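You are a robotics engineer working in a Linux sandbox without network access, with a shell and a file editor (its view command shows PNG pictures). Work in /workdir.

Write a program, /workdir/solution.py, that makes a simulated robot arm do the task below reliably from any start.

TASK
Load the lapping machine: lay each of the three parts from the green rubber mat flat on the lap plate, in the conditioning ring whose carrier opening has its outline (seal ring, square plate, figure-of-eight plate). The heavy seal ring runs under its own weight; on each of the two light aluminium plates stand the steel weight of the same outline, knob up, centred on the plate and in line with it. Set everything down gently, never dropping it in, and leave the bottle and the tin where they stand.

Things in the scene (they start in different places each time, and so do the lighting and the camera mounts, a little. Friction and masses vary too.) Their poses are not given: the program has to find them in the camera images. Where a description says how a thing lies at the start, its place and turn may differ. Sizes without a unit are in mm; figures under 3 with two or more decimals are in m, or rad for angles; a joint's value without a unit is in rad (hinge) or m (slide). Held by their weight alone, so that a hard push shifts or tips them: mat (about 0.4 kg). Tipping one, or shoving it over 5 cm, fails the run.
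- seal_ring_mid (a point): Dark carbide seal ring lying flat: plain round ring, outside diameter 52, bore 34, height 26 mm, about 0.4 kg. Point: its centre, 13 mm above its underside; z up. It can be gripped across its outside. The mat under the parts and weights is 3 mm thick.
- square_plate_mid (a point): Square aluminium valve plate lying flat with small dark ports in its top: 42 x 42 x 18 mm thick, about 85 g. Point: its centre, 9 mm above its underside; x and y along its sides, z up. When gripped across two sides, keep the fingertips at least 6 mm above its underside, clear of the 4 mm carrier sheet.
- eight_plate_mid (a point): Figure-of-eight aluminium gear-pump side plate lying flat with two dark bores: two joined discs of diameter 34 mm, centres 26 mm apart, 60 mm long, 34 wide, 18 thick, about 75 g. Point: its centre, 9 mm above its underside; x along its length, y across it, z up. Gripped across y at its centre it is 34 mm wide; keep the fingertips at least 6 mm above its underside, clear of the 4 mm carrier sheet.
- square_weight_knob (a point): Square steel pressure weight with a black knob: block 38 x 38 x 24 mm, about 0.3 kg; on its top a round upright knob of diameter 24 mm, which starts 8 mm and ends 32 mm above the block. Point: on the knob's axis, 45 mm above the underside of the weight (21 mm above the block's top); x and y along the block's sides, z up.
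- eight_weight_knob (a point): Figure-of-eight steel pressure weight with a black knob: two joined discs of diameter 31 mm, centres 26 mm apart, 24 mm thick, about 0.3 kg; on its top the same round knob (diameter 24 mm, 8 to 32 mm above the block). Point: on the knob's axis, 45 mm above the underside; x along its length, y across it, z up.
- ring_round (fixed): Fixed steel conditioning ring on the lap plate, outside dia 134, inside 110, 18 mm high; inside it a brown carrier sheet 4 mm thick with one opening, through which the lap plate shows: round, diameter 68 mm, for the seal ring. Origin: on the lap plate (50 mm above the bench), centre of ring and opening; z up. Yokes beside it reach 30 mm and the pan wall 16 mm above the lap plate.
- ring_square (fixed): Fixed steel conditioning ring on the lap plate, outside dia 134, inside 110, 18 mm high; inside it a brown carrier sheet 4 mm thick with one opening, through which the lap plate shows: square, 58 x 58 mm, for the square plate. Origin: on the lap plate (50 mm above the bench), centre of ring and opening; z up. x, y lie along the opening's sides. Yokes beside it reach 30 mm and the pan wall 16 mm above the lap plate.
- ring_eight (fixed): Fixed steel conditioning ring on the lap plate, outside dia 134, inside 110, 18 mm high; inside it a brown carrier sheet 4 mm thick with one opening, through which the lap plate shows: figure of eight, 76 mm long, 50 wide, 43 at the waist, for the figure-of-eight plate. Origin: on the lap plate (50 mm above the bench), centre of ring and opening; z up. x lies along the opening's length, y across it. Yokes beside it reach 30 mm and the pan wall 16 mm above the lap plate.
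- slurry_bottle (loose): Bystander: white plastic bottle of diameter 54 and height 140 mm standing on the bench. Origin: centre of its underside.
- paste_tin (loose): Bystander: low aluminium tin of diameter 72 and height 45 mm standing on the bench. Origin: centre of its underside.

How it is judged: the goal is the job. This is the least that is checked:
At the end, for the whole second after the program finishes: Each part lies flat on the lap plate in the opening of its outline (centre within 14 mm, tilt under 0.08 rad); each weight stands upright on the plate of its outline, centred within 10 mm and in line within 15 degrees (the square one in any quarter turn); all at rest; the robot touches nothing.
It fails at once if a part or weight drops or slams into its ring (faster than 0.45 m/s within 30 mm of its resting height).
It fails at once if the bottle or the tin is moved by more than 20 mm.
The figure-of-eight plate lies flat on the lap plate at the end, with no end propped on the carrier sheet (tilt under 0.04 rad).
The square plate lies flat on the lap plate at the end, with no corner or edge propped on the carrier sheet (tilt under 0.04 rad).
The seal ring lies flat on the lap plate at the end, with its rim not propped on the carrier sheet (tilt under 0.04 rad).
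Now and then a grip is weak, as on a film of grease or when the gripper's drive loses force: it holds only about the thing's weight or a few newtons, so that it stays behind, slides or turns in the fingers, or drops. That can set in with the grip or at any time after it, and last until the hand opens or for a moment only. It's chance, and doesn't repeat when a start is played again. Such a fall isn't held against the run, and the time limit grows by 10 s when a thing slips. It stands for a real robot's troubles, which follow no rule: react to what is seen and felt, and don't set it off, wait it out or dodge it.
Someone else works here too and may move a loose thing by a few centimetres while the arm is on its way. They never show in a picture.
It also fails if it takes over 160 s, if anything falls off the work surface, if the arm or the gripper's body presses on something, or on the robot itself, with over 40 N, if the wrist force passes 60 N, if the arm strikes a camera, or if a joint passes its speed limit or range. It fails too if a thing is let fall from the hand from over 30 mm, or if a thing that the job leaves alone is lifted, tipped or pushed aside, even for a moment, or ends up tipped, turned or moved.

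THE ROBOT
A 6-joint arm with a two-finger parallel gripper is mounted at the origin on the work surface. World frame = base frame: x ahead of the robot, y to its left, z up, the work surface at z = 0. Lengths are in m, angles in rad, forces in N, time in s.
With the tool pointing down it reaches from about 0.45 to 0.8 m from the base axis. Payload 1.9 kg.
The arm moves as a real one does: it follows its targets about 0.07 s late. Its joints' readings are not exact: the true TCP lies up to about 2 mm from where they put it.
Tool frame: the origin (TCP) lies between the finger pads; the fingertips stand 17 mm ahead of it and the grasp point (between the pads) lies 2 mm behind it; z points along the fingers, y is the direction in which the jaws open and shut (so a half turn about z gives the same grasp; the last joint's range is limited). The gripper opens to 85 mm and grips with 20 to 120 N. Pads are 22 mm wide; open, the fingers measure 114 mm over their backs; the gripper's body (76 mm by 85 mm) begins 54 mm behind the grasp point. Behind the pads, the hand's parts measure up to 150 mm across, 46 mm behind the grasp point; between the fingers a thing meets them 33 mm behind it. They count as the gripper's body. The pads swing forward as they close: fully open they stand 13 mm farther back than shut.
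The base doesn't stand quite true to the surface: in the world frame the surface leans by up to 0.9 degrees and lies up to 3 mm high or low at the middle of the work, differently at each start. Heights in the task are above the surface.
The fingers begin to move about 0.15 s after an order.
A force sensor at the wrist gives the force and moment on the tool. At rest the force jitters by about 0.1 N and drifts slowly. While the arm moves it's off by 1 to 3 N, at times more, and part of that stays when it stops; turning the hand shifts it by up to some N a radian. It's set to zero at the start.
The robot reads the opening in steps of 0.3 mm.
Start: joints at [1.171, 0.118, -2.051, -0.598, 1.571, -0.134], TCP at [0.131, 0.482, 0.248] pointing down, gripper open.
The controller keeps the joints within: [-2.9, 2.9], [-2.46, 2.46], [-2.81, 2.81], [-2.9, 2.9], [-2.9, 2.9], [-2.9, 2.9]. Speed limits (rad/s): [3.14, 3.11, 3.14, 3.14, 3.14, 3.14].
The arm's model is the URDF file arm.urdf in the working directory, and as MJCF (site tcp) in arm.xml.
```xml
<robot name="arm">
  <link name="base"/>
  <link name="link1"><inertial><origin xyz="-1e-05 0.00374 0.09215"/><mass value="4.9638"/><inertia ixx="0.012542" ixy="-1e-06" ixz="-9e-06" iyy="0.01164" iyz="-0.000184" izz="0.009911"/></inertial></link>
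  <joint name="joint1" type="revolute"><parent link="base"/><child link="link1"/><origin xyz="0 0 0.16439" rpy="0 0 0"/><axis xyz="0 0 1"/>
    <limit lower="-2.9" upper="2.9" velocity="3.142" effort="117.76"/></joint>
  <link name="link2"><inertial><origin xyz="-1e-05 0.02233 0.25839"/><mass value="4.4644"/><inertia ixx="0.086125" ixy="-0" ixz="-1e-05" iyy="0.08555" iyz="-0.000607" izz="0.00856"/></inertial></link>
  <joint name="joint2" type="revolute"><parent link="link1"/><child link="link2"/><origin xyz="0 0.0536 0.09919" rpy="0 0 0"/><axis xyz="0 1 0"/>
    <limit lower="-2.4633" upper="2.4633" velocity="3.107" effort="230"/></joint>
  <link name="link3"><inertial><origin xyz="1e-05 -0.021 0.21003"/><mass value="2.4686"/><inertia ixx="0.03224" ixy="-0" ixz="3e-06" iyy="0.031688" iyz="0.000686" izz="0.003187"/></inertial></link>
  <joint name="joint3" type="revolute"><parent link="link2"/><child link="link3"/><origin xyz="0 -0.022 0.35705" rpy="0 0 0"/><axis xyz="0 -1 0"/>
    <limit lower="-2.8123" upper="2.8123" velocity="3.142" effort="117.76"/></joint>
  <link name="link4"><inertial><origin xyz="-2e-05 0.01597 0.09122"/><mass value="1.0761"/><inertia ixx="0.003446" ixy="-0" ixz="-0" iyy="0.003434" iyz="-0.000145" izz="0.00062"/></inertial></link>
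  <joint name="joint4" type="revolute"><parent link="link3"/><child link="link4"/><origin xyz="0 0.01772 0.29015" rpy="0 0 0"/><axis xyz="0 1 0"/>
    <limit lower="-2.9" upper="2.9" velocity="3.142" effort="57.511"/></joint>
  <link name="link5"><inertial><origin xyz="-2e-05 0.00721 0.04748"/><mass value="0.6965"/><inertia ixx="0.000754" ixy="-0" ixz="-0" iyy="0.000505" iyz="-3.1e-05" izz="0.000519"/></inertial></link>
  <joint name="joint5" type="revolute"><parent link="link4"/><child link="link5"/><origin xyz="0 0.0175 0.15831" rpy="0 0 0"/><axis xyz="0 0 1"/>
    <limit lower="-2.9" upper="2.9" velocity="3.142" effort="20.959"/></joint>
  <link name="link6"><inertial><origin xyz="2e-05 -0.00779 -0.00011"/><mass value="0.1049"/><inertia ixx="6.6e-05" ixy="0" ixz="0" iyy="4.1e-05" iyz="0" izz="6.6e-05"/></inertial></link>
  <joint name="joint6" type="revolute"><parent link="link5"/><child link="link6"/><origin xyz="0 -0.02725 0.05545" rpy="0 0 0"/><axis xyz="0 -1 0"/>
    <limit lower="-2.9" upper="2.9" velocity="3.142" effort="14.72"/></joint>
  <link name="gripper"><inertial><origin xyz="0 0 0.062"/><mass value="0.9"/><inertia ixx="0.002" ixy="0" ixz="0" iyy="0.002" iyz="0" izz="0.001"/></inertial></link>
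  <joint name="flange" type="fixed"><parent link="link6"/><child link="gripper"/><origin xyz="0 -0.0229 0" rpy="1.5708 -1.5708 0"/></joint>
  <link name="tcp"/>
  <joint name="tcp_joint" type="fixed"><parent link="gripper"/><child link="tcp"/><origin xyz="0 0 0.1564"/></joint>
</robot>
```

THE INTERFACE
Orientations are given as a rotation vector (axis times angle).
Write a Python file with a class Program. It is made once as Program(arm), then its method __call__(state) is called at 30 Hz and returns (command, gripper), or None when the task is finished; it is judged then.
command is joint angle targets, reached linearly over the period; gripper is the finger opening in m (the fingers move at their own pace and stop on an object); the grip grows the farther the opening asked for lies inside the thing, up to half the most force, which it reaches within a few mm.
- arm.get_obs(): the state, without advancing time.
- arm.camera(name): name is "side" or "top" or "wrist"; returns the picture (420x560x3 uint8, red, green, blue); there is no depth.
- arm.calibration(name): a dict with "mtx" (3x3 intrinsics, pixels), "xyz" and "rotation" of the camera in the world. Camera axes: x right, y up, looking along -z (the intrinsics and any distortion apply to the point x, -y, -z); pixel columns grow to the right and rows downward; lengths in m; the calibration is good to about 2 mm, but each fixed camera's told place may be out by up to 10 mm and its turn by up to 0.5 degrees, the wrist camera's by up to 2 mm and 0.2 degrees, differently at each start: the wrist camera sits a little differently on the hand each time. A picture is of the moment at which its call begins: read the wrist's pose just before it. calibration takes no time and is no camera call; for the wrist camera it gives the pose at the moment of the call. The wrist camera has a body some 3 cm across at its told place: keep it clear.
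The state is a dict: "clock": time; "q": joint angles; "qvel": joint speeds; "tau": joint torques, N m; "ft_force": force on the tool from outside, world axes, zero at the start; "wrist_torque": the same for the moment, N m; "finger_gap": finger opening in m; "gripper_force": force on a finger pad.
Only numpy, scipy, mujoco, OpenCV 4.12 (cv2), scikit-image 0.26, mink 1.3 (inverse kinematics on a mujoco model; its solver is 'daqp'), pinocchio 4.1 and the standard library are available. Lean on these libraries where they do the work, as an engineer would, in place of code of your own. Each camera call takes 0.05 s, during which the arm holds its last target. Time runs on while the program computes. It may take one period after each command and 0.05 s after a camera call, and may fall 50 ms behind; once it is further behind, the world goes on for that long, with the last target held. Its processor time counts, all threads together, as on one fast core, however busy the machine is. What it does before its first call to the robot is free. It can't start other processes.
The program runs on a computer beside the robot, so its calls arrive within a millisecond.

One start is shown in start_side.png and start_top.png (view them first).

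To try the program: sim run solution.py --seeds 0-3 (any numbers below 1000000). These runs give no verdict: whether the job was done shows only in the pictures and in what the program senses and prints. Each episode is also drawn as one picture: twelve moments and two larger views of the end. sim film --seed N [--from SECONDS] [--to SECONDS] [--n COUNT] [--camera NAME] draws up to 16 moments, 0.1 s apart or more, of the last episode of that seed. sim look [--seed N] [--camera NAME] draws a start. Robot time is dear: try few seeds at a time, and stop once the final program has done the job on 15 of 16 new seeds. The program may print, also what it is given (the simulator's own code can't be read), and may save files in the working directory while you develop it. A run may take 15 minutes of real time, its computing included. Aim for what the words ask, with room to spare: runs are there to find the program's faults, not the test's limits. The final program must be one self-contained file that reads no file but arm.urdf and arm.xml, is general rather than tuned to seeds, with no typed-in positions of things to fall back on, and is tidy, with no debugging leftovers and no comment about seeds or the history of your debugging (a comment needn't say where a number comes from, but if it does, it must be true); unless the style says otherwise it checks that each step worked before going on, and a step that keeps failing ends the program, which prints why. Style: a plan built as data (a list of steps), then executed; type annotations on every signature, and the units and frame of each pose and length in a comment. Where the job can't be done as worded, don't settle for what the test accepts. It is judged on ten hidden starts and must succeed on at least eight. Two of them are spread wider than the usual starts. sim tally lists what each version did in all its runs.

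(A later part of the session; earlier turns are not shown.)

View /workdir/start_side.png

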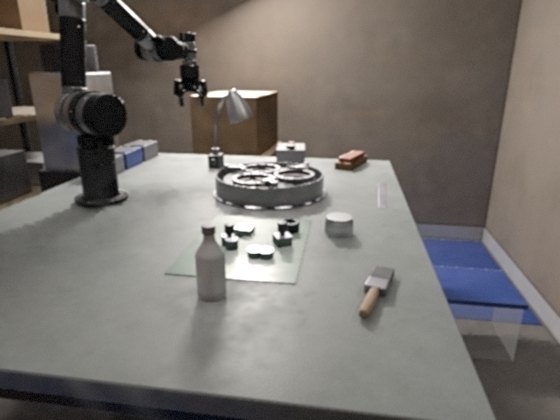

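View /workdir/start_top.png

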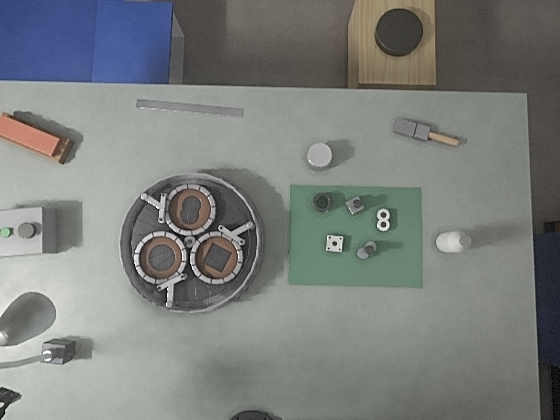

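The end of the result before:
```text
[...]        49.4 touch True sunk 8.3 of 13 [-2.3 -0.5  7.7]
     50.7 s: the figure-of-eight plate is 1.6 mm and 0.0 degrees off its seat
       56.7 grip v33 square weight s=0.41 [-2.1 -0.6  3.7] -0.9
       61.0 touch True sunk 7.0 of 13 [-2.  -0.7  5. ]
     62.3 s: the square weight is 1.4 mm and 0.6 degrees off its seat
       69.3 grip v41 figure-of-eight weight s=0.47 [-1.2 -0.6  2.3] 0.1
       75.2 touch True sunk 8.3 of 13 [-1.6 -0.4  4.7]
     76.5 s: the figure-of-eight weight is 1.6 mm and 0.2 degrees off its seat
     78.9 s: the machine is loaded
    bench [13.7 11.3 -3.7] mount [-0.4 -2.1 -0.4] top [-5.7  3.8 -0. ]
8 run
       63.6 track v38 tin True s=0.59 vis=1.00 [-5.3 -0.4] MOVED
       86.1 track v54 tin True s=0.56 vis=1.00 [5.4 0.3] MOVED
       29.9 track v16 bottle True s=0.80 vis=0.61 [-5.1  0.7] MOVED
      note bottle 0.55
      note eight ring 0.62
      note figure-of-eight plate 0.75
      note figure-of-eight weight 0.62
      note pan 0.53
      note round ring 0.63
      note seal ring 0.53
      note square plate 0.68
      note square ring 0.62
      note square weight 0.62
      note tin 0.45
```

```bash
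cd /workdir; python3 - <<'E'
from ed import *
s=open('part2.py').read()
s=cut(s,"    def aim(","    def move(",'''    def aim(self, tool: Array) -> Motion:
        """Move to a nearby tool pose in one period, or in more if a joint would turn too fast."""
        q = self.inverse(tool, self.q)
        if q is None:
            raise Setback("the arm cannot follow the move")
        periods = 1 + int(np.abs(q - self.q).max() / (1.2 * JOINT_SPEED * PERIOD))
        targets = np.linspace(self.q, q, periods + 1)[1:]
        self.q, self.tool = q, tool
        for target in targets:
            yield target, self.opening

''')
s=rep(s,"def between(",'''def within_reach(place: Array) -> Array:
    """The place (m, world xy) nearest to `place` over which the hand can go at any height."""
    radius = np.hypot(*place[:2])
    return place[:2] * np.clip(radius, 0.42, 0.73) / radius


def between(''')
open('part2.py','w').write(s)
s=open('part3.py').read()
s=rep(s,"pointing_down((*pan[:2], ALOFT), 0)","pointing_down((*within_reach(pan), ALOFT), 0)")
s=rep(s,'''        radius, bearing = np.hypot(*place[:2]), np.arctan2(place[1], place[0])
        x, y = place[:2] * np.clip(radius, 0.42, 0.76) / radius
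''','''        x, y = within_reach(place)
''')
s=rep(s,"pointing_down((x, y, z), bearing +","pointing_down((x, y, z), np.arctan2(y, x) +")
s=rep(s,"rival.merit > max(needed, match.score + 0.05)","rival.merit > max(needed, match.score) + 0.06")
s=cut(s,'    Step("recheck", (SQUARE_PLATE',")\nATTEMPTS",'''    Step("load", (SQUARE_WEIGHT, SQUARE_PLATE, SQUARE_RING)),
    Step("load", (EIGHT_WEIGHT, EIGHT_PLATE, EIGHT_RING)),
    Step("recheck", (SQUARE_WEIGHT, SQUARE_PLATE, SQUARE_RING)),
    Step("recheck", (SEAL, ROUND_RING)),
''')
s=rep(s,"SEATED = 4.5 * MM","SEATED = 5 * MM")
s=cut(s,"    def load(","    def seated",'''    def load(self, shape: Shape, base: Shape, ring: Shape | None = None) -> Motion:
        """Seat a part in the ring `base`, or a weight on the plate `base` in its `ring`."""
        scene = self.scene
        for thing in LOOSE:
            if thing in scene.lost:
                yield from self.find(thing)
        if self.seated(shape, base):
            return
        yield from self.make_way(shape, scene.seats(shape, base))
        if ring and not scene.covered(base):
            yield from self.recheck(base, ring)
        yield from self.carry(shape, scene.seats(shape, base))
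        distance, angle = scene.misplacement(shape, base)
        self.say(f"the {shape.name} is {distance / MM:.1f} mm and {np.degrees(angle):.1f} degrees off its seat")
        if not self.seated(shape, base):
            scene.lost.add(shape)
            raise Setback(f"the {shape.name} is too far off its seat")

    def recheck(self, shape: Shape, base: Shape, ring: Shape | None = None) -> Motion:
        """Look again at a thing loaded earlier, and load it afresh if it has been disturbed."""
        if shape not in self.scene.lost:
            yield from self.visit(shape)
        yield from self.load(shape, base, ring)

''')
s=cut(s,"    def seat(","        turn = abs(wrap",'''    def covered(self, shape: Shape) -> bool:
        """Whether it is a plate with a weight on it."""
        return shape in PLATES and any(self.apart(shape, weight) < 0.02 for weight in set(WEIGHTS) - self.lost)

    def seats(self, shape: Shape, base: Shape) -> list[Array]:
        """The poses, all equally good, that a thing should have in the ring or on the plate `base`."""
        seat = self.poses[base] @ make_pose((0, 0, 0 if base in RINGS else base.height))
        return [seat @ turn for turn in shape.alike]

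    def misplacement(self, shape: Shape, base: Shape) -> tuple[float, float]:
        """How far (m) and by what angle (rad) a thing is off its seat."""
        offset = np.linalg.inv(self.seats(shape, base)[0]) @ self.poses[shape]
''')
s=rep(s,"wrap(yaw_of(offset), shape.period)","wrap(yaw_of(offset), 2 * np.pi / shape.symmetry)")
s=cut(s,"            covered = other in PLATES","                self.track(view, other)","""            if (other is not shape and other not in self.lost and not self.covered(other)
                    and self.apart(shape, other) < 0.17):
""")
s=rep(s,"[tipped(np.pi / 2) @ spin(k * shape.period) for k in range(shape.symmetry)]","[tipped(np.pi / 2) @ turn for turn in shape.alike]")
open('part3.py','w').write(s)
s=open('part1.py').read()
s=cut(s,"    def period(","    def centre(",'''    def alike(self) -> list[Array]:
        """Turns about its z axis that leave it the same; twelve stand for all those of a round thing."""
        return [spin(angle) for angle in np.linspace(0, 2 * np.pi, self.symmetry or 12, endpoint=False)]

''')
open('part1.py','w').write(s)
E
sh b.sh; wc solution.py; awk 'length>120{print FNR": "length}' solution.py; sed -n '1,560p' solution.py
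```

```bash
cd /workdir; cat part3.py | head -420
```

```text
 1544  9662 77234 solution.py
1385: 124
1436: 121
1444: 121
"""Load a lapping machine: three parts into their rings, two weights onto their plates.

Lengths are in m, angles in rad, forces in N and times in s. A pose is a 4x4 matrix that takes
a thing's own frame (origin at the centre of its underside, z up) or the tool frame into the
world frame, unless its comment names another frame.
"""
from __future__ import annotations

import copy
import itertools
from collections.abc import Generator, Iterable, Iterator, Sequence
from dataclasses import dataclass
from functools import cache, cached_property
from typing import Any, NamedTuple

import cv2
import mink
import mujoco
import numpy as np
from scipy.optimize import least_squares
from scipy.spatial import KDTree
from scipy.spatial.transform import Rotation

cv2.setNumThreads(1)

Array = np.ndarray
MM = 1e-3


# ---------------------------------------------------------------- poses

def make_pose(position: Sequence[float] = (0, 0, 0), turn: Sequence[float] = (0, 0, 0)) -> Array:
    """Pose from a position (m) and a rotation vector (rad), both in the parent frame."""
    pose = np.eye(4)
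    pose[:3, :3] = cv2.Rodrigues(np.asarray(turn, float))[0]
    pose[:3, 3] = position
    return pose


def spin(angle: float) -> Array:
    """Turn by `angle` (rad) about the local z axis."""
    return make_pose(turn=(0, 0, angle))


def raised(pose: Array, height: float) -> Array:
    """`pose` moved up the world z axis by `height` (m)."""
    return make_pose((0, 0, height)) @ pose


def backed(tool: Array, distance: float) -> Array:
    """The tool drawn back along its own axis by `distance` (m)."""
    return tool @ make_pose((0, 0, -distance))


def transform(pose: Array, points: Array) -> Array:
    """Points (m) from the pose's own frame into its parent frame."""
    return points @ pose[:3, :3].T + pose[:3, 3]


def wrap(angle: float, period: float = 2 * np.pi) -> float:
    """`angle` (rad) brought within half a period of zero."""
    return (angle + period / 2) % period - period / 2


def yaw_of(pose: Array) -> float:
    """Heading (rad) of the pose's x axis about its parent's z axis."""
    return float(np.arctan2(pose[1, 0], pose[0, 0]))


def tilt_of(pose: Array) -> float:
    """Angle (rad) between the pose's z axis and its parent's."""
    return float(np.arccos(np.clip(pose[2, 2], -1, 1)))


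# ---------------------------------------------------------------- shapes

LOBE = 13 * MM  # from the centre of a figure of eight to either disc's centre, along its x


@cache
def outline(kind: str, width: float, most: int = 56) -> tuple[Array, Array]:
    """Points (m) on a centred outline in the xy plane, and its outward normals.

    They lie about 3 mm apart, but no more than `most` to a circle.
    """
    if kind == "square":
        along = np.linspace(-1, 1, round(width / (3 * MM)) + 1)[1:-1]
        side = np.c_[np.ones_like(along), along, 0 * along] * width / 2
        turns = [spin(k * np.pi / 2) for k in range(4)]
        return (np.vstack([transform(turn, side) for turn in turns]),
                np.vstack([np.tile(turn[:3, 0], (len(side), 1)) for turn in turns]))
    angles = np.linspace(0, 2 * np.pi, int(np.clip(width / MM, 8, most)), endpoint=False)
    normals = np.c_[np.cos(angles), np.sin(angles), 0 * angles]
    points = normals * width / 2
    if kind == "round":
        return points, normals
    outer = points[:, 0] + LOBE > 1.5 * MM
    lobe = points[outer] + (LOBE, 0, 0)
    return np.vstack([lobe, -lobe]), np.vstack([normals[outer], -normals[outer]])


@dataclass(frozen=True)
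class Prism:
    """Upright solid about the z axis of a thing's frame; lengths in m."""
    kind: str  # "round", "square" or "eight"
    width: float
    low: float
    high: float
    bore: float = 0.0
    bevel: float = 0.4 * MM  # by which its end faces look smaller
    domed: bool = False  # its top has no sharp rim

    @property
    def axes(self) -> tuple[float, ...]:
        """x (m, own frame) of the axis of each of its discs."""
        return {"round": (0.0,), "eight": (-LOBE, LOBE), "square": ()}[self.kind]

    def flanks(self, eye: Array) -> list[Array]:
        """Feet (m, own frame) of the upright lines that outline it from `eye` (m, own frame)."""
        radius = self.width / 2
        if self.kind == "square":
            return [np.array([x, y, 0]) * radius for x in (-1, 1) for y in (-1, 1)]
        feet = []
        for x, sign in itertools.product(self.axes, (-1, 1)):
            spread = np.arccos(min(radius / np.hypot(eye[0] - x, eye[1]), 1))
            angle = np.arctan2(eye[1], eye[0] - x) + sign * (spread - 0.02)
            feet.append(np.array([x + radius * np.cos(angle), radius * np.sin(angle), 0]))
        return feet

    def mjcf(self) -> str:
        radius, middle, half = self.width / 2, (self.low + self.high) / 2, (self.high - self.low) / 2
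        if self.kind == "square":
            return f'<geom type="box" size="{radius} {radius} {half}" pos="0 0 {middle}"/>'
        if self.bore:
            wall = (self.width - self.bore) / 4
            return (f'<replicate count="24" euler="0 0 15"><geom type="box" size="{wall} '
                    f'{0.13 * radius} {half}" pos="{radius - wall} 0 {middle}"/></replicate>')
        return "".join(f'<geom type="cylinder" size="{radius} {half}" pos="{x} 0 {middle}"/>'
                       for x in self.axes)


@dataclass(frozen=True)
class Mark:
    """Outline seen from above only; width and centre in m, in the thing's frame."""
    kind: str
    width: float
    centre: tuple[float, float, float]


@dataclass(frozen=True)
class Hold:
    """A place to grip a thing; lengths in m, in its own frame."""
    width: float  # between the pads
    centre: tuple[float, float, float]  # midway between them
    depth: float  # how far the fingertips reach below that, coming from straight above
    sides: tuple[float, ...]  # headings (degrees) that the tool's x axis may have
    by_faces: bool = False  # the pads lie on its top and underside, not on its walls


class Edges(NamedTuple):
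    """Points (m) on a thing's edges and the tangents there, in its own frame, and their weights."""
    points: Array
    tangents: Array
    weights: Array


@dataclass(frozen=True)
class Shape:
    """What a thing looks like and how it is gripped; lengths in m, in its own frame."""
    name: str
    prisms: tuple[Prism, ...]
    marks: tuple[Mark, ...] = ()
    symmetry: int = 0  # turns about z that leave it the same; 0 if any does
    holds: tuple[Hold, ...] = ()  # the first is the usual one; the others serve after a fall

    @property
    def height(self) -> float:
        return max(prism.high for prism in self.prisms)

    @property
    def alike(self) -> list[Array]:
        """Turns about its z axis that leave it the same; twelve stand for all those of a round thing."""
        return [spin(angle) for angle in np.linspace(0, 2 * np.pi, self.symmetry or 12, endpoint=False)]

    def centre(self, pose: Array) -> Array:
        """Its middle (m, world frame) when it stands at `pose`."""
        return transform(pose, np.array([0, 0, self.height / 2]))

    def shift(self, before: Array, after: Array) -> float:
        """How far (m) its rims move from one pose to the other."""
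        return float(np.linalg.norm(transform(after - before, self.hull), axis=1).max())

    @cached_property
    def hull(self) -> Array:
        """Points (m, own frame) on the rims of all its solids."""
        return np.vstack([outline(p.kind, p.width)[0] + (0, 0, z)
                          for p in self.prisms for z in (p.low, p.high)])

    @cached_property
    def surface(self) -> Array:
        """Points (m, own frame) on its walls and end faces."""
        rims = []
        for p in self.prisms:
            top = self.height - 0.02 if p.domed else p.high
            rims += [(p.kind, p.width, z) for z in np.arange(p.low, top, 0.012)]
            widths = (p.bore, p.width) if p.bore else np.arange(p.width, 0.008, -0.016)
            rims += [(p.kind, width, top) for width in widths]
        return np.vstack([outline(kind, width, 400)[0] + (0, 0, z) for kind, width, z in rims])

    @cached_property
    def solid(self) -> tuple[mujoco.MjModel, mujoco.MjData]:
        model = mujoco.MjModel.from_xml_string(
            f"<mujoco><worldbody>{''.join(p.mjcf() for p in self.prisms)}</worldbody></mujoco>")
        data = mujoco.MjData(model)
        mujoco.mj_forward(model, data)
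        return model, data

    def edges(self, eye: Array, pixel: float) -> Edges:
        """The edges that show from `eye` (m, own frame); `pixel` is a pixel's size (m) there.

        A wall's far rim and flanks are often faint, so they count for less, and not at all when
        the wall looks so low that they would be mistaken for its near rim.
        """
        up = np.array([0.0, 0.0, 1.0])
        lines = []

        def add(points: Array, tangents: Array, weight: float) -> None:
            lines.append((points, np.broadcast_to(tangents, points.shape), np.full(len(points), weight)))

        def add_rim(kind: str, width: float, centre: Sequence[float]) -> None:
            points, normals = outline(kind, width)
            add(points + centre, np.cross(up, normals), 1.0)

        for mark in self.marks:
            if eye[2] > mark.centre[2] + 0.2 * np.linalg.norm(eye):
                add_rim(mark.kind, mark.width, mark.centre)
        for prism in self.prisms:
            near, far = sorted((prism.low, prism.high), key=lambda z: abs(eye[2] - z))
            if not prism.domed:
                add_rim(prism.kind, prism.width - 2 * prism.bevel, near * up)
            if prism.bore:
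                add_rim("round", prism.bore + 2 * prism.bevel, near * up)
            points, normals = outline(prism.kind, prism.width - prism.bevel)
            sight = (eye - points) / np.linalg.norm(eye - points, axis=1)[:, None]
            deep = np.sum(sight * normals, axis=1) * abs(far - near) > 6 * pixel
            if deep.any():
                weight = 1.0 if prism.domed else 0.4
                add(points[deep] + far * up, np.cross(up, normals[deep]), weight)
                for foot in prism.flanks(eye):
                    add(foot + np.arange(prism.low + 2 * MM, prism.high - MM, 4 * MM)[:, None] * up, up, weight)
        points, tangents, weights = (np.concatenate(column) for column in zip(*lines))
        ranges = np.linalg.norm(points - eye, axis=1)
        rays = (points - eye) / ranges[:, None]
        hits, geoms = np.empty(len(points)), np.empty(len(points), np.int32)
        mujoco.mj_multiRay(*self.solid, eye, rays.ravel(), None, 1, -1, geoms, hits, None, len(points), 10.0)
        seen = (hits < 0) | (hits > ranges - 2.5 * MM)
        foreshortening = np.linalg.norm(np.cross(rays, tangents), axis=1)
        return Edges(points[seen], tangents[seen], (weights * foreshortening)[seen])


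AROUND, FOUR_SIDES = tuple(range(0, 360, 30)), (0, 90, 180, 270)
KNOB = Prism("round", 24 * MM, 32 * MM, 56 * MM, bevel=0.9 * MM)
BY_THE_KNOB = Hold(24 * MM, (0, 0, 43 * MM), 13.5 * MM, AROUND)
BY_THE_FACES = Hold(18 * MM, (0, 0, 9 * MM), 3 * MM, (0, 180), by_faces=True)

SEAL = Shape(
    "seal ring", (Prism("round", 52 * MM, 0, 26 * MM, bore=34 * MM, bevel=0.6 * MM),),
    holds=(Hold(52 * MM, (0, 0, 17 * MM), 9 * MM, AROUND),))
SQUARE_PLATE = Shape(
    "square plate", (Prism("square", 42 * MM, 0, 18 * MM),),
    (Mark("round", 14 * MM, (0, 0, 18 * MM)),
     *(Mark("round", 6 * MM, (x * MM, y * MM, 18 * MM)) for x in (-15, 15) for y in (-15, 15))),
    symmetry=4, holds=(Hold(42 * MM, (0, 0, 13.5 * MM), 5 * MM, FOUR_SIDES), BY_THE_FACES))
EIGHT_PLATE = Shape(
    "figure-of-eight plate", (Prism("eight", 34 * MM, 0, 18 * MM),),
    tuple(Mark("round", 17 * MM, (x, 0, 18 * MM)) for x in (-LOBE, LOBE)),
    symmetry=2, holds=(Hold(34 * MM, (0, 0, 13.5 * MM), 5 * MM, (0, 180)),
                       Hold(60 * MM, (0, 0, 13.5 * MM), 5 * MM, (90, 270)),
                       *(Hold(34 * MM, (x, 0, 13.5 * MM), 5 * MM, (-25, 0, 25, 155, 180, 205))
                         for x in (-LOBE, LOBE)),
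                       BY_THE_FACES))
SQUARE_WEIGHT = Shape(
    "square weight", (Prism("square", 38 * MM, 0, 24 * MM), KNOB),
    symmetry=4, holds=(BY_THE_KNOB, Hold(38 * MM, (0, 0, 17 * MM), 6 * MM, FOUR_SIDES)))
EIGHT_WEIGHT = Shape(
    "figure-of-eight weight", (Prism("eight", 31 * MM, 0, 24 * MM), KNOB),
    symmetry=2, holds=(BY_THE_KNOB, Hold(31 * MM, (0, 0, 17 * MM), 6 * MM, (0, 180)),
                       Hold(57 * MM, (0, 0, 17 * MM), 6 * MM, (90, 270))))
PLATES, WEIGHTS = (SQUARE_PLATE, EIGHT_PLATE), (SQUARE_WEIGHT, EIGHT_WEIGHT)
LOOSE = (*PLATES, SEAL, *WEIGHTS)

RING_WALL = Prism("round", 134 * MM, 0, 18 * MM, bore=110 * MM)
ROUND_RING, SQUARE_RING, EIGHT_RING = RINGS = tuple(
    Shape(f"{kind} ring", (RING_WALL,), (Mark(kind, width * MM, (0, 0, 2 * MM)),), symmetry)
    for kind, width, symmetry in (("round", 68, 0), ("square", 58, 4), ("eight", 50, 2)))

BOTTLE = Shape("bottle", (Prism("round", 54 * MM, 0, 95 * MM, domed=True),
                          Prism("round", 24 * MM, 124 * MM, 140 * MM)))
PAN = Shape("pan", (Prism("round", 360 * MM, 0, 66 * MM, bore=348 * MM),))
TIN = Shape("tin", (Prism("round", 72 * MM, 0, 45 * MM),))


# ---------------------------------------------------------------- vision

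FAINT_EDGE = 4.0  # grey levels per pixel at which an edge counts for half


def edge_field(image: Array) -> Array:
    """Per pixel (cos, sin) of twice the colour gradient's direction, fading out on faint edges."""
    dx = cv2.Sobel(image, cv2.CV_32F, 1, 0, scale=1 / 8)
    dy = cv2.Sobel(image, cv2.CV_32F, 0, 1, scale=1 / 8)
    xx, yy, xy = (cv2.transform(product, np.full((1, 3), 1 / 3))
                  for product in (dx * dx, dy * dy, dx * dy))
    return np.dstack([xx - yy, 2 * xy]) / (xx + yy + FAINT_EDGE ** 2)[..., None]


def sample(image: Array, pixels: Array) -> Array:
    """Interpolated values at a 2-D array of (column, row) positions."""
    return cv2.remap(image, pixels.astype(np.float32), None, cv2.INTER_LINEAR,
                     borderMode=cv2.BORDER_REPLICATE)


class Trace(NamedTuple):
    """Those of a thing's edge points (m, own frame) that are in plain sight in one picture."""
    points: Array
    pixels: Array
    normals: Array  # in the picture
    weights: Array
    full_weight: float  # with those out of sight


class View:
    """One picture and the camera that took it."""

    def __init__(self, picture: Array, calibration: dict[str, Array]) -> None:
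        camera = make_pose(calibration["xyz"], calibration["rotation"]) @ np.diag([1, -1, -1, 1])
        self.eye = camera[:3, 3]  # m, world frame
        self.focal = calibration["mtx"][0, 0]
        self.matrix = calibration["mtx"] @ np.linalg.inv(camera)[:3]
        self.picture = picture
        # The square root evens out the contrast of dark things and bright ones.
        self.image = cv2.GaussianBlur(16 * np.sqrt(picture.astype(np.float32) + 8), (0, 0), 0.9)
        self.usable = np.zeros(picture.shape[:2], np.uint8)
        self.usable[3:-3, 3:-3] = 1

    @cached_property
    def field(self) -> Array:
        return edge_field(self.image)

    def project(self, points: Array) -> Array:
        """Pixels (column, row) of points (m, world frame)."""
        image = points @ self.matrix[:, :3].T + self.matrix[:, 3]
        return image[:, :2] / image[:, 2:]

    def on_level(self, pixels: Array, z: float) -> Array:
        """Points (m, world frame) at height `z` that the pixels look at."""
        rays = np.c_[pixels, np.ones(len(pixels))] @ np.linalg.inv(self.matrix[:, :3]).T
        return self.eye + rays * (z - self.eye[2]) / rays[:, 2:]

    def blank(self, corners: Array) -> None:
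        """Ignore the pixels covered by the convex solid with these corners (m, world frame)."""
        rim = cv2.convexHull(self.project(corners).round().astype(np.int32))
        cv2.fillConvexPoly(self.usable, rim, 0)
        cv2.polylines(self.usable, [rim], True, 0, 3)

    def edges(self, shape: Shape, pose: Array) -> Edges:
        """The shape's edges that face this camera when it stands at `pose`."""
        eye = transform(np.linalg.inv(pose), self.eye)
        return shape.edges(eye, np.linalg.norm(eye) / self.focal)

    def trace(self, shape: Shape, pose: Array) -> Trace:
        points, tangents, weights = self.edges(shape, pose)
        pixels = self.project(transform(pose, points))
        along = self.project(transform(pose, points + MM * tangents)) - pixels
        normals = along[:, ::-1] * (1, -1) / np.linalg.norm(along, axis=1)[:, None]
        seen = sample(self.usable, pixels[None])[0] > 0
        return Trace(points[seen], pixels[seen], normals[seen], weights[seen], weights.sum())

    def level_field(self, corner: Array, size: Array, step: float, z: float) -> Array:
        """Edge field on a grid at height `z` that starts at `corner` (m, world xy)."""
        grid = np.array([[step, 0, corner[0]], [0, step, corner[1]], [0, 0, z], [0, 0, 1]])
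        image, usable = (cv2.warpPerspective(source, self.matrix @ grid, tuple(size),
                                             flags=cv2.WARP_INVERSE_MAP | cv2.INTER_LINEAR)
                         for source in (self.image, self.usable))
        return np.moveaxis(edge_field(image) * usable[..., None], 2, 0).copy()


@dataclass(frozen=True)
class Match:
    pose: Array
    score: float  # 1 if every modelled edge in sight shows clearly, 0 if none does
    sight: float  # share of the modelled edges that is in sight

    @property
    def merit(self) -> float:
        """The score, marked down if much of the thing is out of sight."""
        return self.score * min(1.0, self.sight / 0.8)


def search(view: View, shape: Shape, guesses: Sequence[Array], reach: Sequence[float],
           count: int = 3, step: float = 1.5 * MM) -> list[Array]:
    """The `count` likeliest poses got by sliding the guesses up to `reach` (m, world x and y).

    The guesses differ in orientation and height, and stand at about one place.
    """
    centre = shape.centre(guesses[0])[:2]
    half = np.ceil(np.asarray(reach) / step).astype(int)
    spread = max(np.abs(transform(guess, shape.hull)[:, :2] - centre).max() for guess in guesses)
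    border = int((spread + 8 * MM) / step)
    columns, rows = 2 * half + 1
    fields: dict[float, Array] = {}
    best = np.full((rows, columns), -1.0, np.float32)
    which = np.zeros((rows, columns), int)
    for index, guess in enumerate(guesses):
        points, tangents, weights = view.edges(shape, guess)
        starts, ends = transform(guess, points), transform(guess, points + MM * tangents)
        levels = np.round(starts[:, 2] / (3 * step)) * 3 * step
        starts, ends = (view.eye + (p - view.eye) * ((levels - view.eye[2]) / (p[:, 2] - view.eye[2]))[:, None]
                        for p in (starts, ends))
        doubled = 2 * np.arctan2(*(ends - starts)[:, 1::-1].T) + np.pi
        cells = np.clip(np.round((starts[:, :2] - centre) / step).astype(int) + border, 0, 2 * border)
        total = np.zeros((rows, columns), np.float32)
        for level, (x, y), angle, share in zip(levels, cells, doubled, weights / weights.sum()):
            if level not in fields:
                fields[level] = view.level_field(centre - (half + border) * step,
                                                 2 * (half + border) + 1, step, level)
            for plane, weight in zip(fields[level], (np.cos(angle), np.sin(angle))):
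                cv2.scaleAdd(plane[y:y + rows, x:x + columns], weight * share, total, total)
        which[total > best] = index
        best = np.maximum(best, total)
    poses = []
    for _ in range(count):
        x, y = cv2.minMaxLoc(best)[3]
        poses.append(make_pose((*(((x, y) - half) * step), 0)) @ guesses[which[y, x]])
        cv2.circle(best, (x, y), 4, -1.0, cv2.FILLED)
    return poses


# How far (m along and rad about the world axes) a fit may readily move a pose.
RESTING = np.diag([0.02, 0.02, 1e-6, 1e-6, 1e-6, 0.3])
LEVEL = np.diag([0.02, 0.02, 0.02, 1e-6, 1e-6, 0.3])
FREE = np.diag([0.02, 0.02, 0.02, 0.3, 0.3, 0.3])


def nudged(pose: Array, change: Array) -> Array:
    """`pose` shifted by change[:3] (m) and turned on the spot by change[3:] (rad), world axes."""
    moved = make_pose(turn=change[3:]) @ pose
    moved[:3, 3] = pose[:3, 3] + change[:3]
    return moved


def nearest_edges(view: View, pixels: Array, normals: Array, radius: float) -> tuple[Array, Array]:
    """Where an edge lies within `radius` pixels along each normal, and how clearly (0 to 1)."""
    offsets = np.arange(-radius - 1, radius + 1.1, 0.5)
    profiles = sample(view.image, pixels[:, None] + offsets[:, None] * normals[:, None])
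    slopes = np.sqrt(np.mean((profiles[:, 2:] - profiles[:, :-2]) ** 2, axis=2))
    before, here, after = slopes[:, :-2], slopes[:, 1:-1], slopes[:, 2:]
    merit = np.sqrt(here) * ((here >= before) & (here >= after)) * np.exp(-(offsets[2:-2] / radius) ** 2)
    pick = np.arange(len(pixels)), merit.argmax(axis=1)
    fraction = (after - before)[pick] / np.maximum((4 * here - 2 * before - 2 * after)[pick], 1e-3)
    found = pixels + (offsets[2:-2][pick[1]] + 0.5 * np.clip(fraction, -1, 1))[:, None] * normals
    return found, (merit[pick] > 0) * here[pick] ** 2 / (here[pick] ** 2 + FAINT_EDGE ** 2)


def traces(views: Sequence[View], shape: Shape, pose: Array) -> list[tuple[View, Trace]]:
    """The shape's edges in each view that shows enough of them."""
    return [(view, trace) for view in views if len((trace := view.trace(shape, pose)).points) >= 20]


def rate(views: Sequence[View], shape: Shape, pose: Array) -> Match:
    """How well the pictures bear out that the shape stands at `pose`."""
    support = seen = full = 0.0
    for view, trace in traces(views, shape, pose):
        slack = max(1.5, 0.9 * MM * view.focal / np.linalg.norm(view.eye - pose[:3, 3]))  # pixels
        found, clarity = nearest_edges(view, trace.pixels, trace.normals, 2)
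        nx, ny = trace.normals.T
        aligned = np.sum(sample(view.field, found[None])[0] * np.c_[nx * nx - ny * ny, 2 * nx * ny], axis=1)
        close = np.exp(-np.sum((found - trace.pixels) ** 2, axis=1) / slack ** 2)
        support += np.sum(trace.weights * aligned * close * (clarity > 0))
        seen += trace.weights.sum()
        full += trace.full_weight
    return Match(pose, support / seen, seen / full) if seen else Match(pose, 0.0, 0.0)


def fit(views: Sequence[View], shape: Shape, guess: Array, freedom: Array,
        radii: Sequence[float] = (5, 3, 2)) -> Match:
    """Pull the shape's edges onto those in the pictures, looking `radii` pixels around in turn."""
    if not shape.symmetry:  # its turn about its own axis cannot be seen
        freedom = freedom.copy()
        freedom[3:] -= np.outer(guess[:3, 2], guess[:3, 2] @ freedom[3:])
    pose, change = guess, np.zeros(6)
    for radius in radii:
        pairs = [(view, trace, *nearest_edges(view, trace.pixels, trace.normals, radius))
                 for view, trace in traces(views, shape, pose)]

        def misfit(scaled: Array) -> Array:
            trial = nudged(guess, freedom @ scaled)
            return np.concatenate([scaled] + [
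                clarity * trace.weights
                * np.sum((view.project(transform(trial, trace.points)) - found) * trace.normals, axis=1)
                for view, trace, found, clarity in pairs])

        change = least_squares(misfit, change, loss="cauchy", f_scale=radius / 4, max_nfev=5).x
        pose = nudged(guess, freedom @ change)
    return rate(views, shape, pose)


def turns_of(shape: Shape, pose: Array) -> list[Array]:
    """`pose` turned on the spot to every distinct heading, 7.5 degrees apart."""
    count = 48 // (shape.symmetry or 48) if abs(pose[2, 2]) > 0.995 else 48
    return [nudged(pose, np.array([0, 0, 0, 0, 0, k * np.pi / 24])) for k in range(count)]


def resting(shape: Shape, ground: Array, turn: Array) -> Array:
    """The pose in which the shape, turned by `turn`, rests centrally on the pose `ground`."""
    lowest = transform(turn, shape.hull)[:, 2].min()
    return ground @ make_pose((*-shape.centre(turn)[:2], -lowest)) @ turn


def tipped(angle: float) -> Array:
    """Turn by `angle` (rad) about the local x axis."""
    return make_pose(turn=(angle, 0, 0))


def turned_over(shape: Shape) -> Array:
    """The pose, in its own frame, of the shape upside down in the same space."""
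    return make_pose((0, 0, shape.height), (np.pi, 0, 0))


def tumbles_of(shape: Shape, ground: Array) -> list[Array]:
    """The shape on the pose `ground`, tipped about that pose's x axis by any angle, on any side."""
    sides = np.arange(16 // (shape.symmetry or 16)) * np.pi / 8
    leans = np.arange(1, 10 if shape in PLATES else 8 if shape in WEIGHTS else 6) * np.pi / 10
    return [resting(shape, ground, tipped(lean) @ spin(side)) for lean in leans for side in sides]


def candidates(views: Sequence[View], shape: Shape, guesses: Sequence[Array], reach: Sequence[float],
               freedom: Array = RESTING, count: int = 3, step: float = 1.5 * MM) -> list[Match]:
    """Search the first view and fit the likeliest poses to all views; the best comes first."""
    radii = (5, 3, 2) if len(views) == 1 else (8, 6, 4, 3, 2)
    return sorted((fit(views, shape, pose, freedom, radii)
                   for pose in search(views[0], shape, guesses, reach, count, step)),
                  key=lambda match: -match.merit)


def refits(views: Sequence[View], shape: Shape, pose: Array) -> list[Match]:
    """Free fits begun a little off `pose` in each direction, to get out of a false optimum."""
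    jolts = np.diag([6 * MM, 6 * MM, 12 * MM, 0.25, 0.25, 0.2])
    middle = make_pose((0, 0, shape.height / 2))
    return [fit(views, shape, nudged(pose @ middle, jolt) @ np.linalg.inv(middle), FREE, (7, 4, 2))
            for jolt in (*jolts, *-jolts)]


# ---------------------------------------------------------------- the hand and what is around it

DOWN = make_pose(turn=(np.pi, 0, 0))  # the tool pointing down, its x along the parent's x
FULL_OPENING = 85 * MM
MAT_TOP, LAP_TOP = 3 * MM, 50 * MM  # above the bench
PAN_RADIUS = PAN.prisms[0].width / 2
```

```text


# ---------------------------------------------------------------- knowing where things are

# The least merit at which a match is believed.
SEEN = {SQUARE_PLATE: 0.5, EIGHT_PLATE: 0.55, SEAL: 0.38, SQUARE_WEIGHT: 0.4, EIGHT_WEIGHT: 0.4,
        ROUND_RING: 0.45, SQUARE_RING: 0.45, EIGHT_RING: 0.45, PAN: 0.3, BOTTLE: 0.4, TIN: 0.3}
SEEN_TUMBLED = 0.3


class Sighting(NamedTuple):
    """A thing's pose according to one view, taken at the tool pose `tool`."""
    shape: Shape
    pose: Array
    view: View
    tool: Array


def green_pixels(view: View) -> Array:
    colours = cv2.cvtColor(cv2.GaussianBlur(view.picture, (0, 0), 1), cv2.COLOR_RGB2HSV)
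    return cv2.inRange(colours, (50, 50, 20), (90, 255, 255))


class Scene:
    """What is known of the bench and the things on it."""

    def __init__(self) -> None:
        self.poses: dict[Shape, Array] = {}
        self.lost: set[Shape] = set()  # things whose pose is only a rough guess
        self.bench = np.zeros(3)  # its height (m) is bench @ (x, y, 1) in the world frame
        self.mat = np.zeros((0, 3))  # its outline (m, world frame)
        self.top_error = np.zeros(3)  # m, world frame: the top camera's true less its told place
        self.first_top = np.zeros(0)  # the top camera's image before anything was touched

    def on_bench(self, place: Sequence[float], height: float = 0.0, yaw: float = 0.0) -> Array:
        """Upright pose at `place` (m, world xy), `height` (m) above the bench."""
        x, y = place[:2]
        return make_pose((x, y, self.bench @ (x, y, 1) + height),
                         (self.bench[1], -self.bench[0], 0)) @ spin(yaw)

    def inside_mat(self, place: Sequence[float]) -> float:
        """How far (m) `place` (m, world xy) lies inside the mat's edge; negative outside."""
        return cv2.pointPolygonTest(self.mat[:, :2].astype(np.float32), tuple(map(float, place[:2])), True)

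    def floor(self, place: Array) -> float:
        """Height (m) above the bench of the lap plate, mat or bench at `place` (m, world xy)."""
        if np.linalg.norm(place[:2] - self.poses[PAN][:2, 3]) < PAN_RADIUS:
            return LAP_TOP
        return MAT_TOP if self.inside_mat(place) > 0 else 0.0

    def apart(self, a: Shape, b: Shape) -> float:
        """Horizontal distance (m) between two things."""
        return float(np.linalg.norm(self.poses[a][:2, 3] - self.poses[b][:2, 3]))

    def covered(self, shape: Shape) -> bool:
        """Whether it is a plate with a weight on it."""
        return shape in PLATES and any(self.apart(shape, weight) < 0.02 for weight in set(WEIGHTS) - self.lost)

    def seats(self, shape: Shape, base: Shape) -> list[Array]:
        """The poses, all equally good, that a thing should have in the ring or on the plate `base`."""
        seat = self.poses[base] @ make_pose((0, 0, 0 if base in RINGS else base.height))
        return [seat @ turn for turn in shape.alike]

    def misplacement(self, shape: Shape, base: Shape) -> tuple[float, float]:
        """How far (m) and by what angle (rad) a thing is off its seat."""
        offset = np.linalg.inv(self.seats(shape, base)[0]) @ self.poses[shape]
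        turn = abs(wrap(yaw_of(offset), 2 * np.pi / shape.symmetry)) if shape.symmetry else 0.0
        return float(np.linalg.norm(offset[:3, 3])), max(turn, tilt_of(offset))

    def free_spot(self, near: Array, without: Shape | None = None) -> Array:
        """A pose on the mat well clear of every thing but `without`, close to `near` (m, world xy)."""
        points = np.vstack([transform(pose, shape.hull) for shape, pose in self.poses.items()
                            if shape is not without])
        low, high = self.mat.min(axis=0), self.mat.max(axis=0)
        places = np.array([place for place in itertools.product(*(np.arange(low[i], high[i], 0.01) for i in (0, 1)))
                           if self.inside_mat(place) > 0.04 and np.hypot(*place) > 0.48])
        room = np.minimum(KDTree(points[:, :2]).query(places)[0], 0.085)
        return self.on_bench(places[np.argmax(room - 0.15 * np.linalg.norm(places - near[:2], axis=1))], MAT_TOP)

    def note(self, shape: Shape, match: Match) -> None:
        if match.merit < SEEN[shape]:
            raise Setback(f"the {shape.name} was not found (merit {match.merit:.2f})")
        self.poses[shape] = match.pose

    def find_mat_and_machine(self, top: View) -> None:
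        self.first_top = top.image
        patches, _ = cv2.findContours(green_pixels(top), cv2.RETR_EXTERNAL, cv2.CHAIN_APPROX_SIMPLE)
        if not patches:
            raise Setback("the green mat was not found")
        self.mat = top.on_level(cv2.convexHull(max(patches, key=cv2.contourArea))[:, 0], MAT_TOP)
        rows, columns = top.usable.shape
        middle = self.on_bench(top.on_level(np.array([[columns / 2, rows / 2]]), 0)[0])
        self.note(PAN, candidates([top], PAN, [middle], (0.35, 0.55), count=4, step=3 * MM)[0])

    def adjust(self, sightings: Sequence[Sighting]) -> Array:
        """Fit the bench's plane, the things' places and the wrist camera's mount to the sightings.

        Returns the correction (m, tool frame) to the camera's place.
        """
        heights = {shape: LAP_TOP if shape in RINGS else MAT_TOP for shape, *_ in sightings}

        def unpack(values: Array) -> tuple[Array, Array, dict[Shape, Array]]:
            return values[:3], np.r_[values[3:5], 0], dict(zip(heights, values[5:].reshape(-1, 2)))

        def misfit(values: Array) -> Array:
            bench, mount, places = unpack(values)
            errors = [bench[:2] / 0.06, mount / 0.01]
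            for shape, seen, view, tool in sightings:
                x, y = places[shape]
                true = np.array([x, y, bench @ (x, y, 1) + heights[shape]]) - tool[:3, :3] @ mount
                pixels = view.project(np.array([true, seen[:3, 3]]) + (0, 0, 0.7 * shape.height))
                errors.append(pixels[0] - pixels[1])
            return np.concatenate(errors)

        start = np.concatenate([np.zeros(5), *(self.poses[shape][:2, 3] for shape in heights)])
        self.bench, mount, places = unpack(
            least_squares(misfit, start, loss="soft_l1", f_scale=0.5, x_scale=MM, max_nfev=20).x)
        for shape, place in places.items():
            self.poses[shape] = self.on_bench(place, heights[shape], yaw_of(self.poses[shape]))
        return mount

    def find_bystanders(self, top: View) -> None:
        """Line the top camera up with what the wrist has seen, and find the bottle and the tin."""
        pan = self.on_bench(np.mean([self.poses[ring][:2, 3] for ring in RINGS], axis=0))
        shift = (pan - self.poses[PAN])[:3, 3] * (1, 1, 0)
        for plate in PLATES:
            seen = fit([top], plate, make_pose(-shift) @ self.poses[plate], RESTING, (4, 3, 2))
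            if seen.merit > SEEN[plate]:
                shift = (self.poses[plate] - seen.pose)[:3, 3]
        top.blank(self.mat)
        top.blank(transform(self.poses[PAN], PAN.hull))
        middle = (self.mat.min(axis=0) + self.mat.max(axis=0))[:2] / 2
        for shape in (BOTTLE, TIN):
            # A tall thing looks different from place to place, hence the tiles.
            matches = [candidates([top], shape, [self.on_bench(middle + tile)], (0.1, 0.1), count=1, step=2.5 * MM)[0]
                       for tile in itertools.product((-0.2, 0, 0.2), (-0.3, -0.1, 0.1, 0.3))]
            self.note(shape, max(matches, key=lambda match: match.merit))
            top.blank(transform(self.poses[shape], shape.hull))
            self.poses[shape] = make_pose(shift) @ self.poses[shape]
        self.poses[PAN] = pan
        self.mat = self.mat + shift
        self.top_error = self.top_error + shift

    def is_another(self, view: View, shape: Shape, pose: Array) -> bool:
        """Whether a different thing is in plain sight where a match puts `shape`."""
        centre = shape.centre(pose)
        pixel = view.project(centre[None])
        for other in LOOSE:
            if other is not shape and other not in self.lost:
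                there = other.centre(self.poses[other])
                if (np.linalg.norm(view.on_level(pixel, there[2]) - there) < 0.025
                        and fit([view], other, self.poses[other], RESTING).score > SEEN[other] + 0.08):
                    return True
        return False

    def track(self, view: View, shape: Shape) -> bool:
        """Update a resting thing's pose, searching round about if it has moved; whether it was seen."""
        last = self.poses[shape]
        needed = SEEN[shape] if tilt_of(last) < 0.1 else SEEN_TUMBLED
        match = fit([view], shape, last, RESTING)
        if match.sight < 0.5:
            return False
        matches = [match] if match.score >= needed else []
        if match.score < needed + 0.1:
            matches[:0] = [rival for rival in candidates([view], shape, turns_of(shape, last), (0.06, 0.06))
                           if rival.merit > max(needed, match.score) + 0.06]
        for match in matches:
            if not self.is_another(view, shape, match.pose):
                self.poses[shape] = match.pose
                return True
        return False

    def track_around(self, view: View, shape: Shape) -> None:
        """Track the things that stand near `shape` and are not hidden under a weight."""
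        for other in (*LOOSE, BOTTLE, TIN):
            if (other is not shape and other not in self.lost and not self.covered(other)
                    and self.apart(shape, other) < 0.17):
                self.track(view, other)

    def strays(self, top: View, near: Array) -> list[Array]:
        """Places (m, world xy) where the top camera sees something unaccounted for, likeliest first.

        The arm must stand as in the first picture; `near` (m, world xy) is where a thing was lost.
        """
        mat = np.zeros_like(top.usable)
        cv2.fillConvexPoly(mat, cv2.convexHull(top.project(self.mat).astype(np.int32)), 1)
        changed = np.abs(top.image - self.first_top).max(axis=2) > 14
        for shape in (*LOOSE, BOTTLE, TIN):
            if shape not in self.lost:
                top.blank(transform(self.poses[shape], shape.hull))
        odd = np.where(cv2.erode(mat, np.ones((7, 7))), green_pixels(top) == 0, changed) * top.usable
        odd = cv2.morphologyEx(cv2.morphologyEx(odd, cv2.MORPH_OPEN, np.ones((2, 2))), cv2.MORPH_CLOSE, np.ones((3, 3)))
        _, _, statistics, centres = cv2.connectedComponentsWithStats(odd)
        ranked = []
        for area, centre in zip(statistics[1:, cv2.CC_STAT_AREA], centres[1:]):
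            height = self.floor(top.on_level(centre[None], LAP_TOP)[0]) + 0.02
            place = top.on_level(centre[None], height)[0, :2]
            if area > 20:
                ranked.append((min(area, 200) / (0.1 + np.linalg.norm(place - near)), place))
        return [place for _, place in sorted(ranked, key=lambda pair: -pair[0])]

    def recognise(self, views: Sequence[View], shape: Shape, place: Array, tumbled: bool) -> bool:
        """Look for a lost thing near `place` (m, world xy); whether it was found.

        It is sought widely lying flat or, if `tumbled`, close to the place any way up.
        """
        from_hub = np.linalg.norm(place[:2] - self.poses[PAN][:2, 3])
        reach = 0.025 if tumbled else 0.09
        levels = (MAT_TOP, from_hub > PAN_RADIUS - reach), (LAP_TOP + 8 * MM, from_hub < PAN_RADIUS + reach)
        leans = [0] + [np.pi] * (shape in PLATES) + [np.pi / 2] * tumbled
        groups = []
        for ground in (self.on_bench(place, height) for height, nearby in levels if nearby):
            groups += [(turns_of(shape, resting(shape, ground, tipped(lean))), 3) for lean in leans]
            if tumbled:
                groups += [(tumbles_of(shape, ground @ spin(yaw)), 1) for yaw in np.arange(20) * np.pi / 10]

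        def likeliest(matches: Iterable[Match], count: int) -> list[Match]:
            ranked = sorted(matches, key=lambda match: -match.merit)
            return list(itertools.islice((m for m in ranked if self.possible(views[0], shape, m.pose)), count))

        best = likeliest((match for guesses, count in groups
                          for match in candidates(views, shape, guesses, (reach, reach), FREE, count, 2 * MM)), 3)
        for count in (1, 1) if tumbled else ():
            best = likeliest(best + [jolted for match in best for jolted in refits(views, shape, match.pose)], count)
        if not best or best[0].merit < (SEEN_TUMBLED + 0.03 if tumbled else SEEN[shape] + 0.08):
            return False
        self.poses[shape] = self.settled(views, shape, best[0])
        self.lost.discard(shape)
        return True

    def possible(self, view: View, shape: Shape, pose: Array) -> bool:
        """Whether the pose is not sunk into the bench or a yoke, in mid-air, or another thing's."""
        centre = shape.centre(pose)
        lowest = transform(pose, shape.hull)[:, 2].min() - self.on_bench(centre)[2, 3]
        yokes = transform(np.linalg.inv(pose), yoke_points(self.poses))
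        body = shape.prisms[0]
        sunk = np.abs(yokes - (0, 0, body.high / 2)) < 0.35 * np.array([body.width, body.width, body.high])
        return (-8 * MM < lowest < self.floor(centre) + 0.04 and not sunk.all(axis=1).any()
                and not self.is_another(view, shape, pose))

    def settled(self, views: Sequence[View], shape: Shape, match: Match) -> Array:
        """The match's pose, laid flat on the floor or on a plate if the pictures allow that."""
        if shape not in WEIGHTS and tilt_of(match.pose) > 2:
            # An underside's bare outline fits the top as well; only missing marks tell them apart.
            upright = rate(views, shape, match.pose @ turned_over(shape))
            match = upright if upright.merit > 0.8 * match.merit else match
        centre = shape.centre(match.pose)
        turn = spin(yaw_of(match.pose)) @ tipped(np.pi * (tilt_of(match.pose) > np.pi / 2))
        for height in (self.floor(centre), self.floor(centre) + SQUARE_PLATE.height):
            flat = resting(shape, self.on_bench(centre, height), turn)
            if shape.shift(flat, match.pose) < 9 * MM:
                laid = fit(views, shape, flat, RESTING)
                if laid.merit > match.merit - 0.1:
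                    return laid.pose
        return match.pose


# ---------------------------------------------------------------- choosing a grasp

HOVER = 85 * MM  # back from a grip, to look from
RELEASE = 9 * MM  # by which the fingers open to let go
SNUG = 5 * MM  # with less room than this round the hand, a neighbour is moved aside first


@dataclass(frozen=True)
class Grip:
    tool: Array  # in the thing's frame
    width: float  # m, between the pads
    overlap: float  # m, by which the fingertips reach past the thing's near end
    cost: float  # zero for the usual hold, taken from straight above


@dataclass(frozen=True)
class Grasp:
    grip: Grip
    opening: float  # m, while the fingers go round the thing
    room: float  # m, round the hand meanwhile
    goal: Array  # the pose that the thing is to be set down at


@cache
def grips_of(shape: Shape) -> list[Grip]:
    """Every way to grip the thing: each hold, from each side, pitched about the jaws' axis."""
    faces = (np.eye(4), turned_over(shape)) if shape in PLATES else (np.eye(4),)
    grips = []
    for hold in shape.holds:
        for face, side, pitch in itertools.product(faces, hold.sides, np.arange(-4, 5) * np.pi / 8):
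            # A pitched pad is held back, since its corner reaches lower.
            ahead = max(hold.depth - 11 * MM * abs(np.sin(pitch)), 2.5 * MM)
            frame = face @ make_pose(hold.centre) @ tipped(np.pi / 2 * hold.by_faces)
            tool = frame @ spin(np.radians(side)) @ DOWN @ make_pose(turn=(0, pitch, 0))
            overlap = ahead - transform(np.linalg.inv(tool), shape.hull)[:, 2].min()
            grips.append(Grip(backed(tool, tip_reach(hold.width) - ahead), hold.width, overlap,
                              4 * abs(pitch) + 5 * (hold is not shape.holds[0])))
    return grips


def choose_grasp(robot: Robot, scene: Scene, shape: Shape, goals: Sequence[Array]) -> Grasp | None:
    """The grasp and goal that leave most room at both ends and bend the wrist least."""
    around = Surroundings(scene.poses, shape, robot.camera)

    def strain(tool: Array) -> float:
        twist, lean = abs(twist_of(tool)), np.pi - tilt_of(tool)
        return 0.1 * twist ** 2 + 3 * lean if twist < 2.6 and lean < 0.9 else np.inf

    def room_at(tool: Array, opening: float) -> float:
        return around.room([backed(tool, back) for back in (0, 0.02, 0.045, HOVER)], opening)

    def crowding(room: float) -> float:
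        return 2 * (1 - room / around.RANGE) ** 2 + 4 * MM / room if room > 1.5 * MM else np.inf

    grips = grips_of(shape)

    @cache
    def picking(index: int) -> tuple[float, float, float]:
        """Cost, opening (m) and room (m) of the best way to put the fingers round the thing."""
        tool, width = scene.poses[shape] @ grips[index].tool, grips[index].width
        ways = []
        for play, penalty in ((18 * MM, 0), (12 * MM, 0.4), (8 * MM, 1.2)):
            room = room_at(tool, width + play)
            ways.append((crowding(room) + penalty, width + play, room))
            if room >= around.RANGE:
                break
        return min(ways) if robot.joints_for(tool) is not None else (np.inf, 0, 0)

    now = heading(robot.tool)[0]
    options = []
    for index, grip in enumerate(grips):
        pick = scene.poses[shape] @ grip.tool
        if (cost := grip.cost + strain(pick) + 0.1 * abs(heading(pick)[0] - now)) < np.inf:
            for goal in goals:
                swing = abs(heading(goal @ grip.tool)[0] - heading(pick)[0])
                options.append((cost + strain(goal @ grip.tool) + 0.3 * swing, index, goal))
    least, best = np.inf, None
    for cost, index, goal in sorted(options, key=lambda option: option[0]):
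        if cost >= least:
            break
        pick_cost, opening, room = picking(index)
        if (cost := cost + pick_cost) < least:
            place = goal @ grips[index].tool
            cost += crowding(room_at(place, grips[index].width + RELEASE)) / 2
            if cost < least and robot.joints_for(place) is not None:
                least, best = cost, Grasp(grips[index], opening, room, goal)
    return best


# ---------------------------------------------------------------- the job

@dataclass(frozen=True)
class Step:
    """One line of the plan: the `Loader` method to run and the things it works on."""
    action: str
    things: tuple[Shape, ...] = ()

    def __str__(self) -> str:
        return " ".join([self.action, " -> ".join(shape.name for shape in self.things)]).strip()


PLAN = (
    Step("survey"),
    Step("feel_mat"),
    Step("load", (SEAL, ROUND_RING)),
    Step("load", (SQUARE_PLATE, SQUARE_RING)),
    Step("load", (EIGHT_PLATE, EIGHT_RING)),
    Step("load", (SQUARE_WEIGHT, SQUARE_PLATE, SQUARE_RING)),
    Step("load", (EIGHT_WEIGHT, EIGHT_PLATE, EIGHT_RING)),
    Step("recheck", (SQUARE_WEIGHT, SQUARE_PLATE, SQUARE_RING)),
    Step("recheck", (SEAL, ROUND_RING)),
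)
ATTEMPTS = 6
ALOFT = 0.39  # m, world frame: a TCP height that clears the lamp beside the start pose
SEATED = 5 * MM, 0.09  # m and rad off its seat, beyond which a thing is set down afresh


class Loader:
    """The steps of the plan."""

    def __init__(self, robot: Robot) -> None:
        self.robot = robot
        self.scene = Scene()

    def execute(self, plan: Sequence[Step]) -> Motion:
        """Run the steps in order; one that keeps failing ends the program."""
        for step in plan:
            for attempt in range(1, ATTEMPTS + 1):
                try:
                    yield from self.empty_hand()
                    yield from getattr(self, step.action)(*step.things)
                    break
                except Setback as setback:
                    self.say(f"{step}, attempt {attempt}: {setback}")
            else:
                self.say(f"stopped, because '{step}' failed {ATTEMPTS} times")
                return
        self.say("the machine is loaded")

    def say(self, news: str) -> None:
        print(f"{self.robot.state['clock']:5.1f} s: {news}")

    # ------------------------------------------------------------ steps

    def survey(self) -> Motion:
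        """Find everything: roughly from the top camera, then exactly from the wrist."""
        robot, scene = self.robot, self.scene
        yield from self.stand_back()
        top = self.top_view()
        scene.find_mat_and_machine(top)
        pan, mat = scene.poses[PAN][:3, 3], (scene.mat.min(axis=0) + scene.mat.max(axis=0)) / 2
        yield from robot.move(pointing_down((*within_reach(pan), ALOFT), 0))
        sightings = []
        areas = (pan, LAP_TOP, RINGS, (0.13, 0.13)), (mat, MAT_TOP, LOOSE, np.ptp(scene.mat, axis=0)[:2] / 2 + 0.02)
        for centre, height, shapes, reach in areas:
            aside = 0.12 * np.sign((pan + mat - 2 * centre)[1])
            looks = []
            # From above, then turned, which shows the camera mount's error, then from aside, for depth.
            # The offsets (m, world axes) are from the area's centre on the bench; the yaws are in rad.
            for offset, yaw in (((-0.02, 0, 0.3), 0), ((0, 0.03, 0.27), -0.9), ((-0.01, aside, 0.27), 0)):
                yield from robot.move(pointing_down(centre * (1, 1, 0) + offset, yaw))
                looks.append((yield from robot.look(settle=0.25)))
            for shape in shapes:
```

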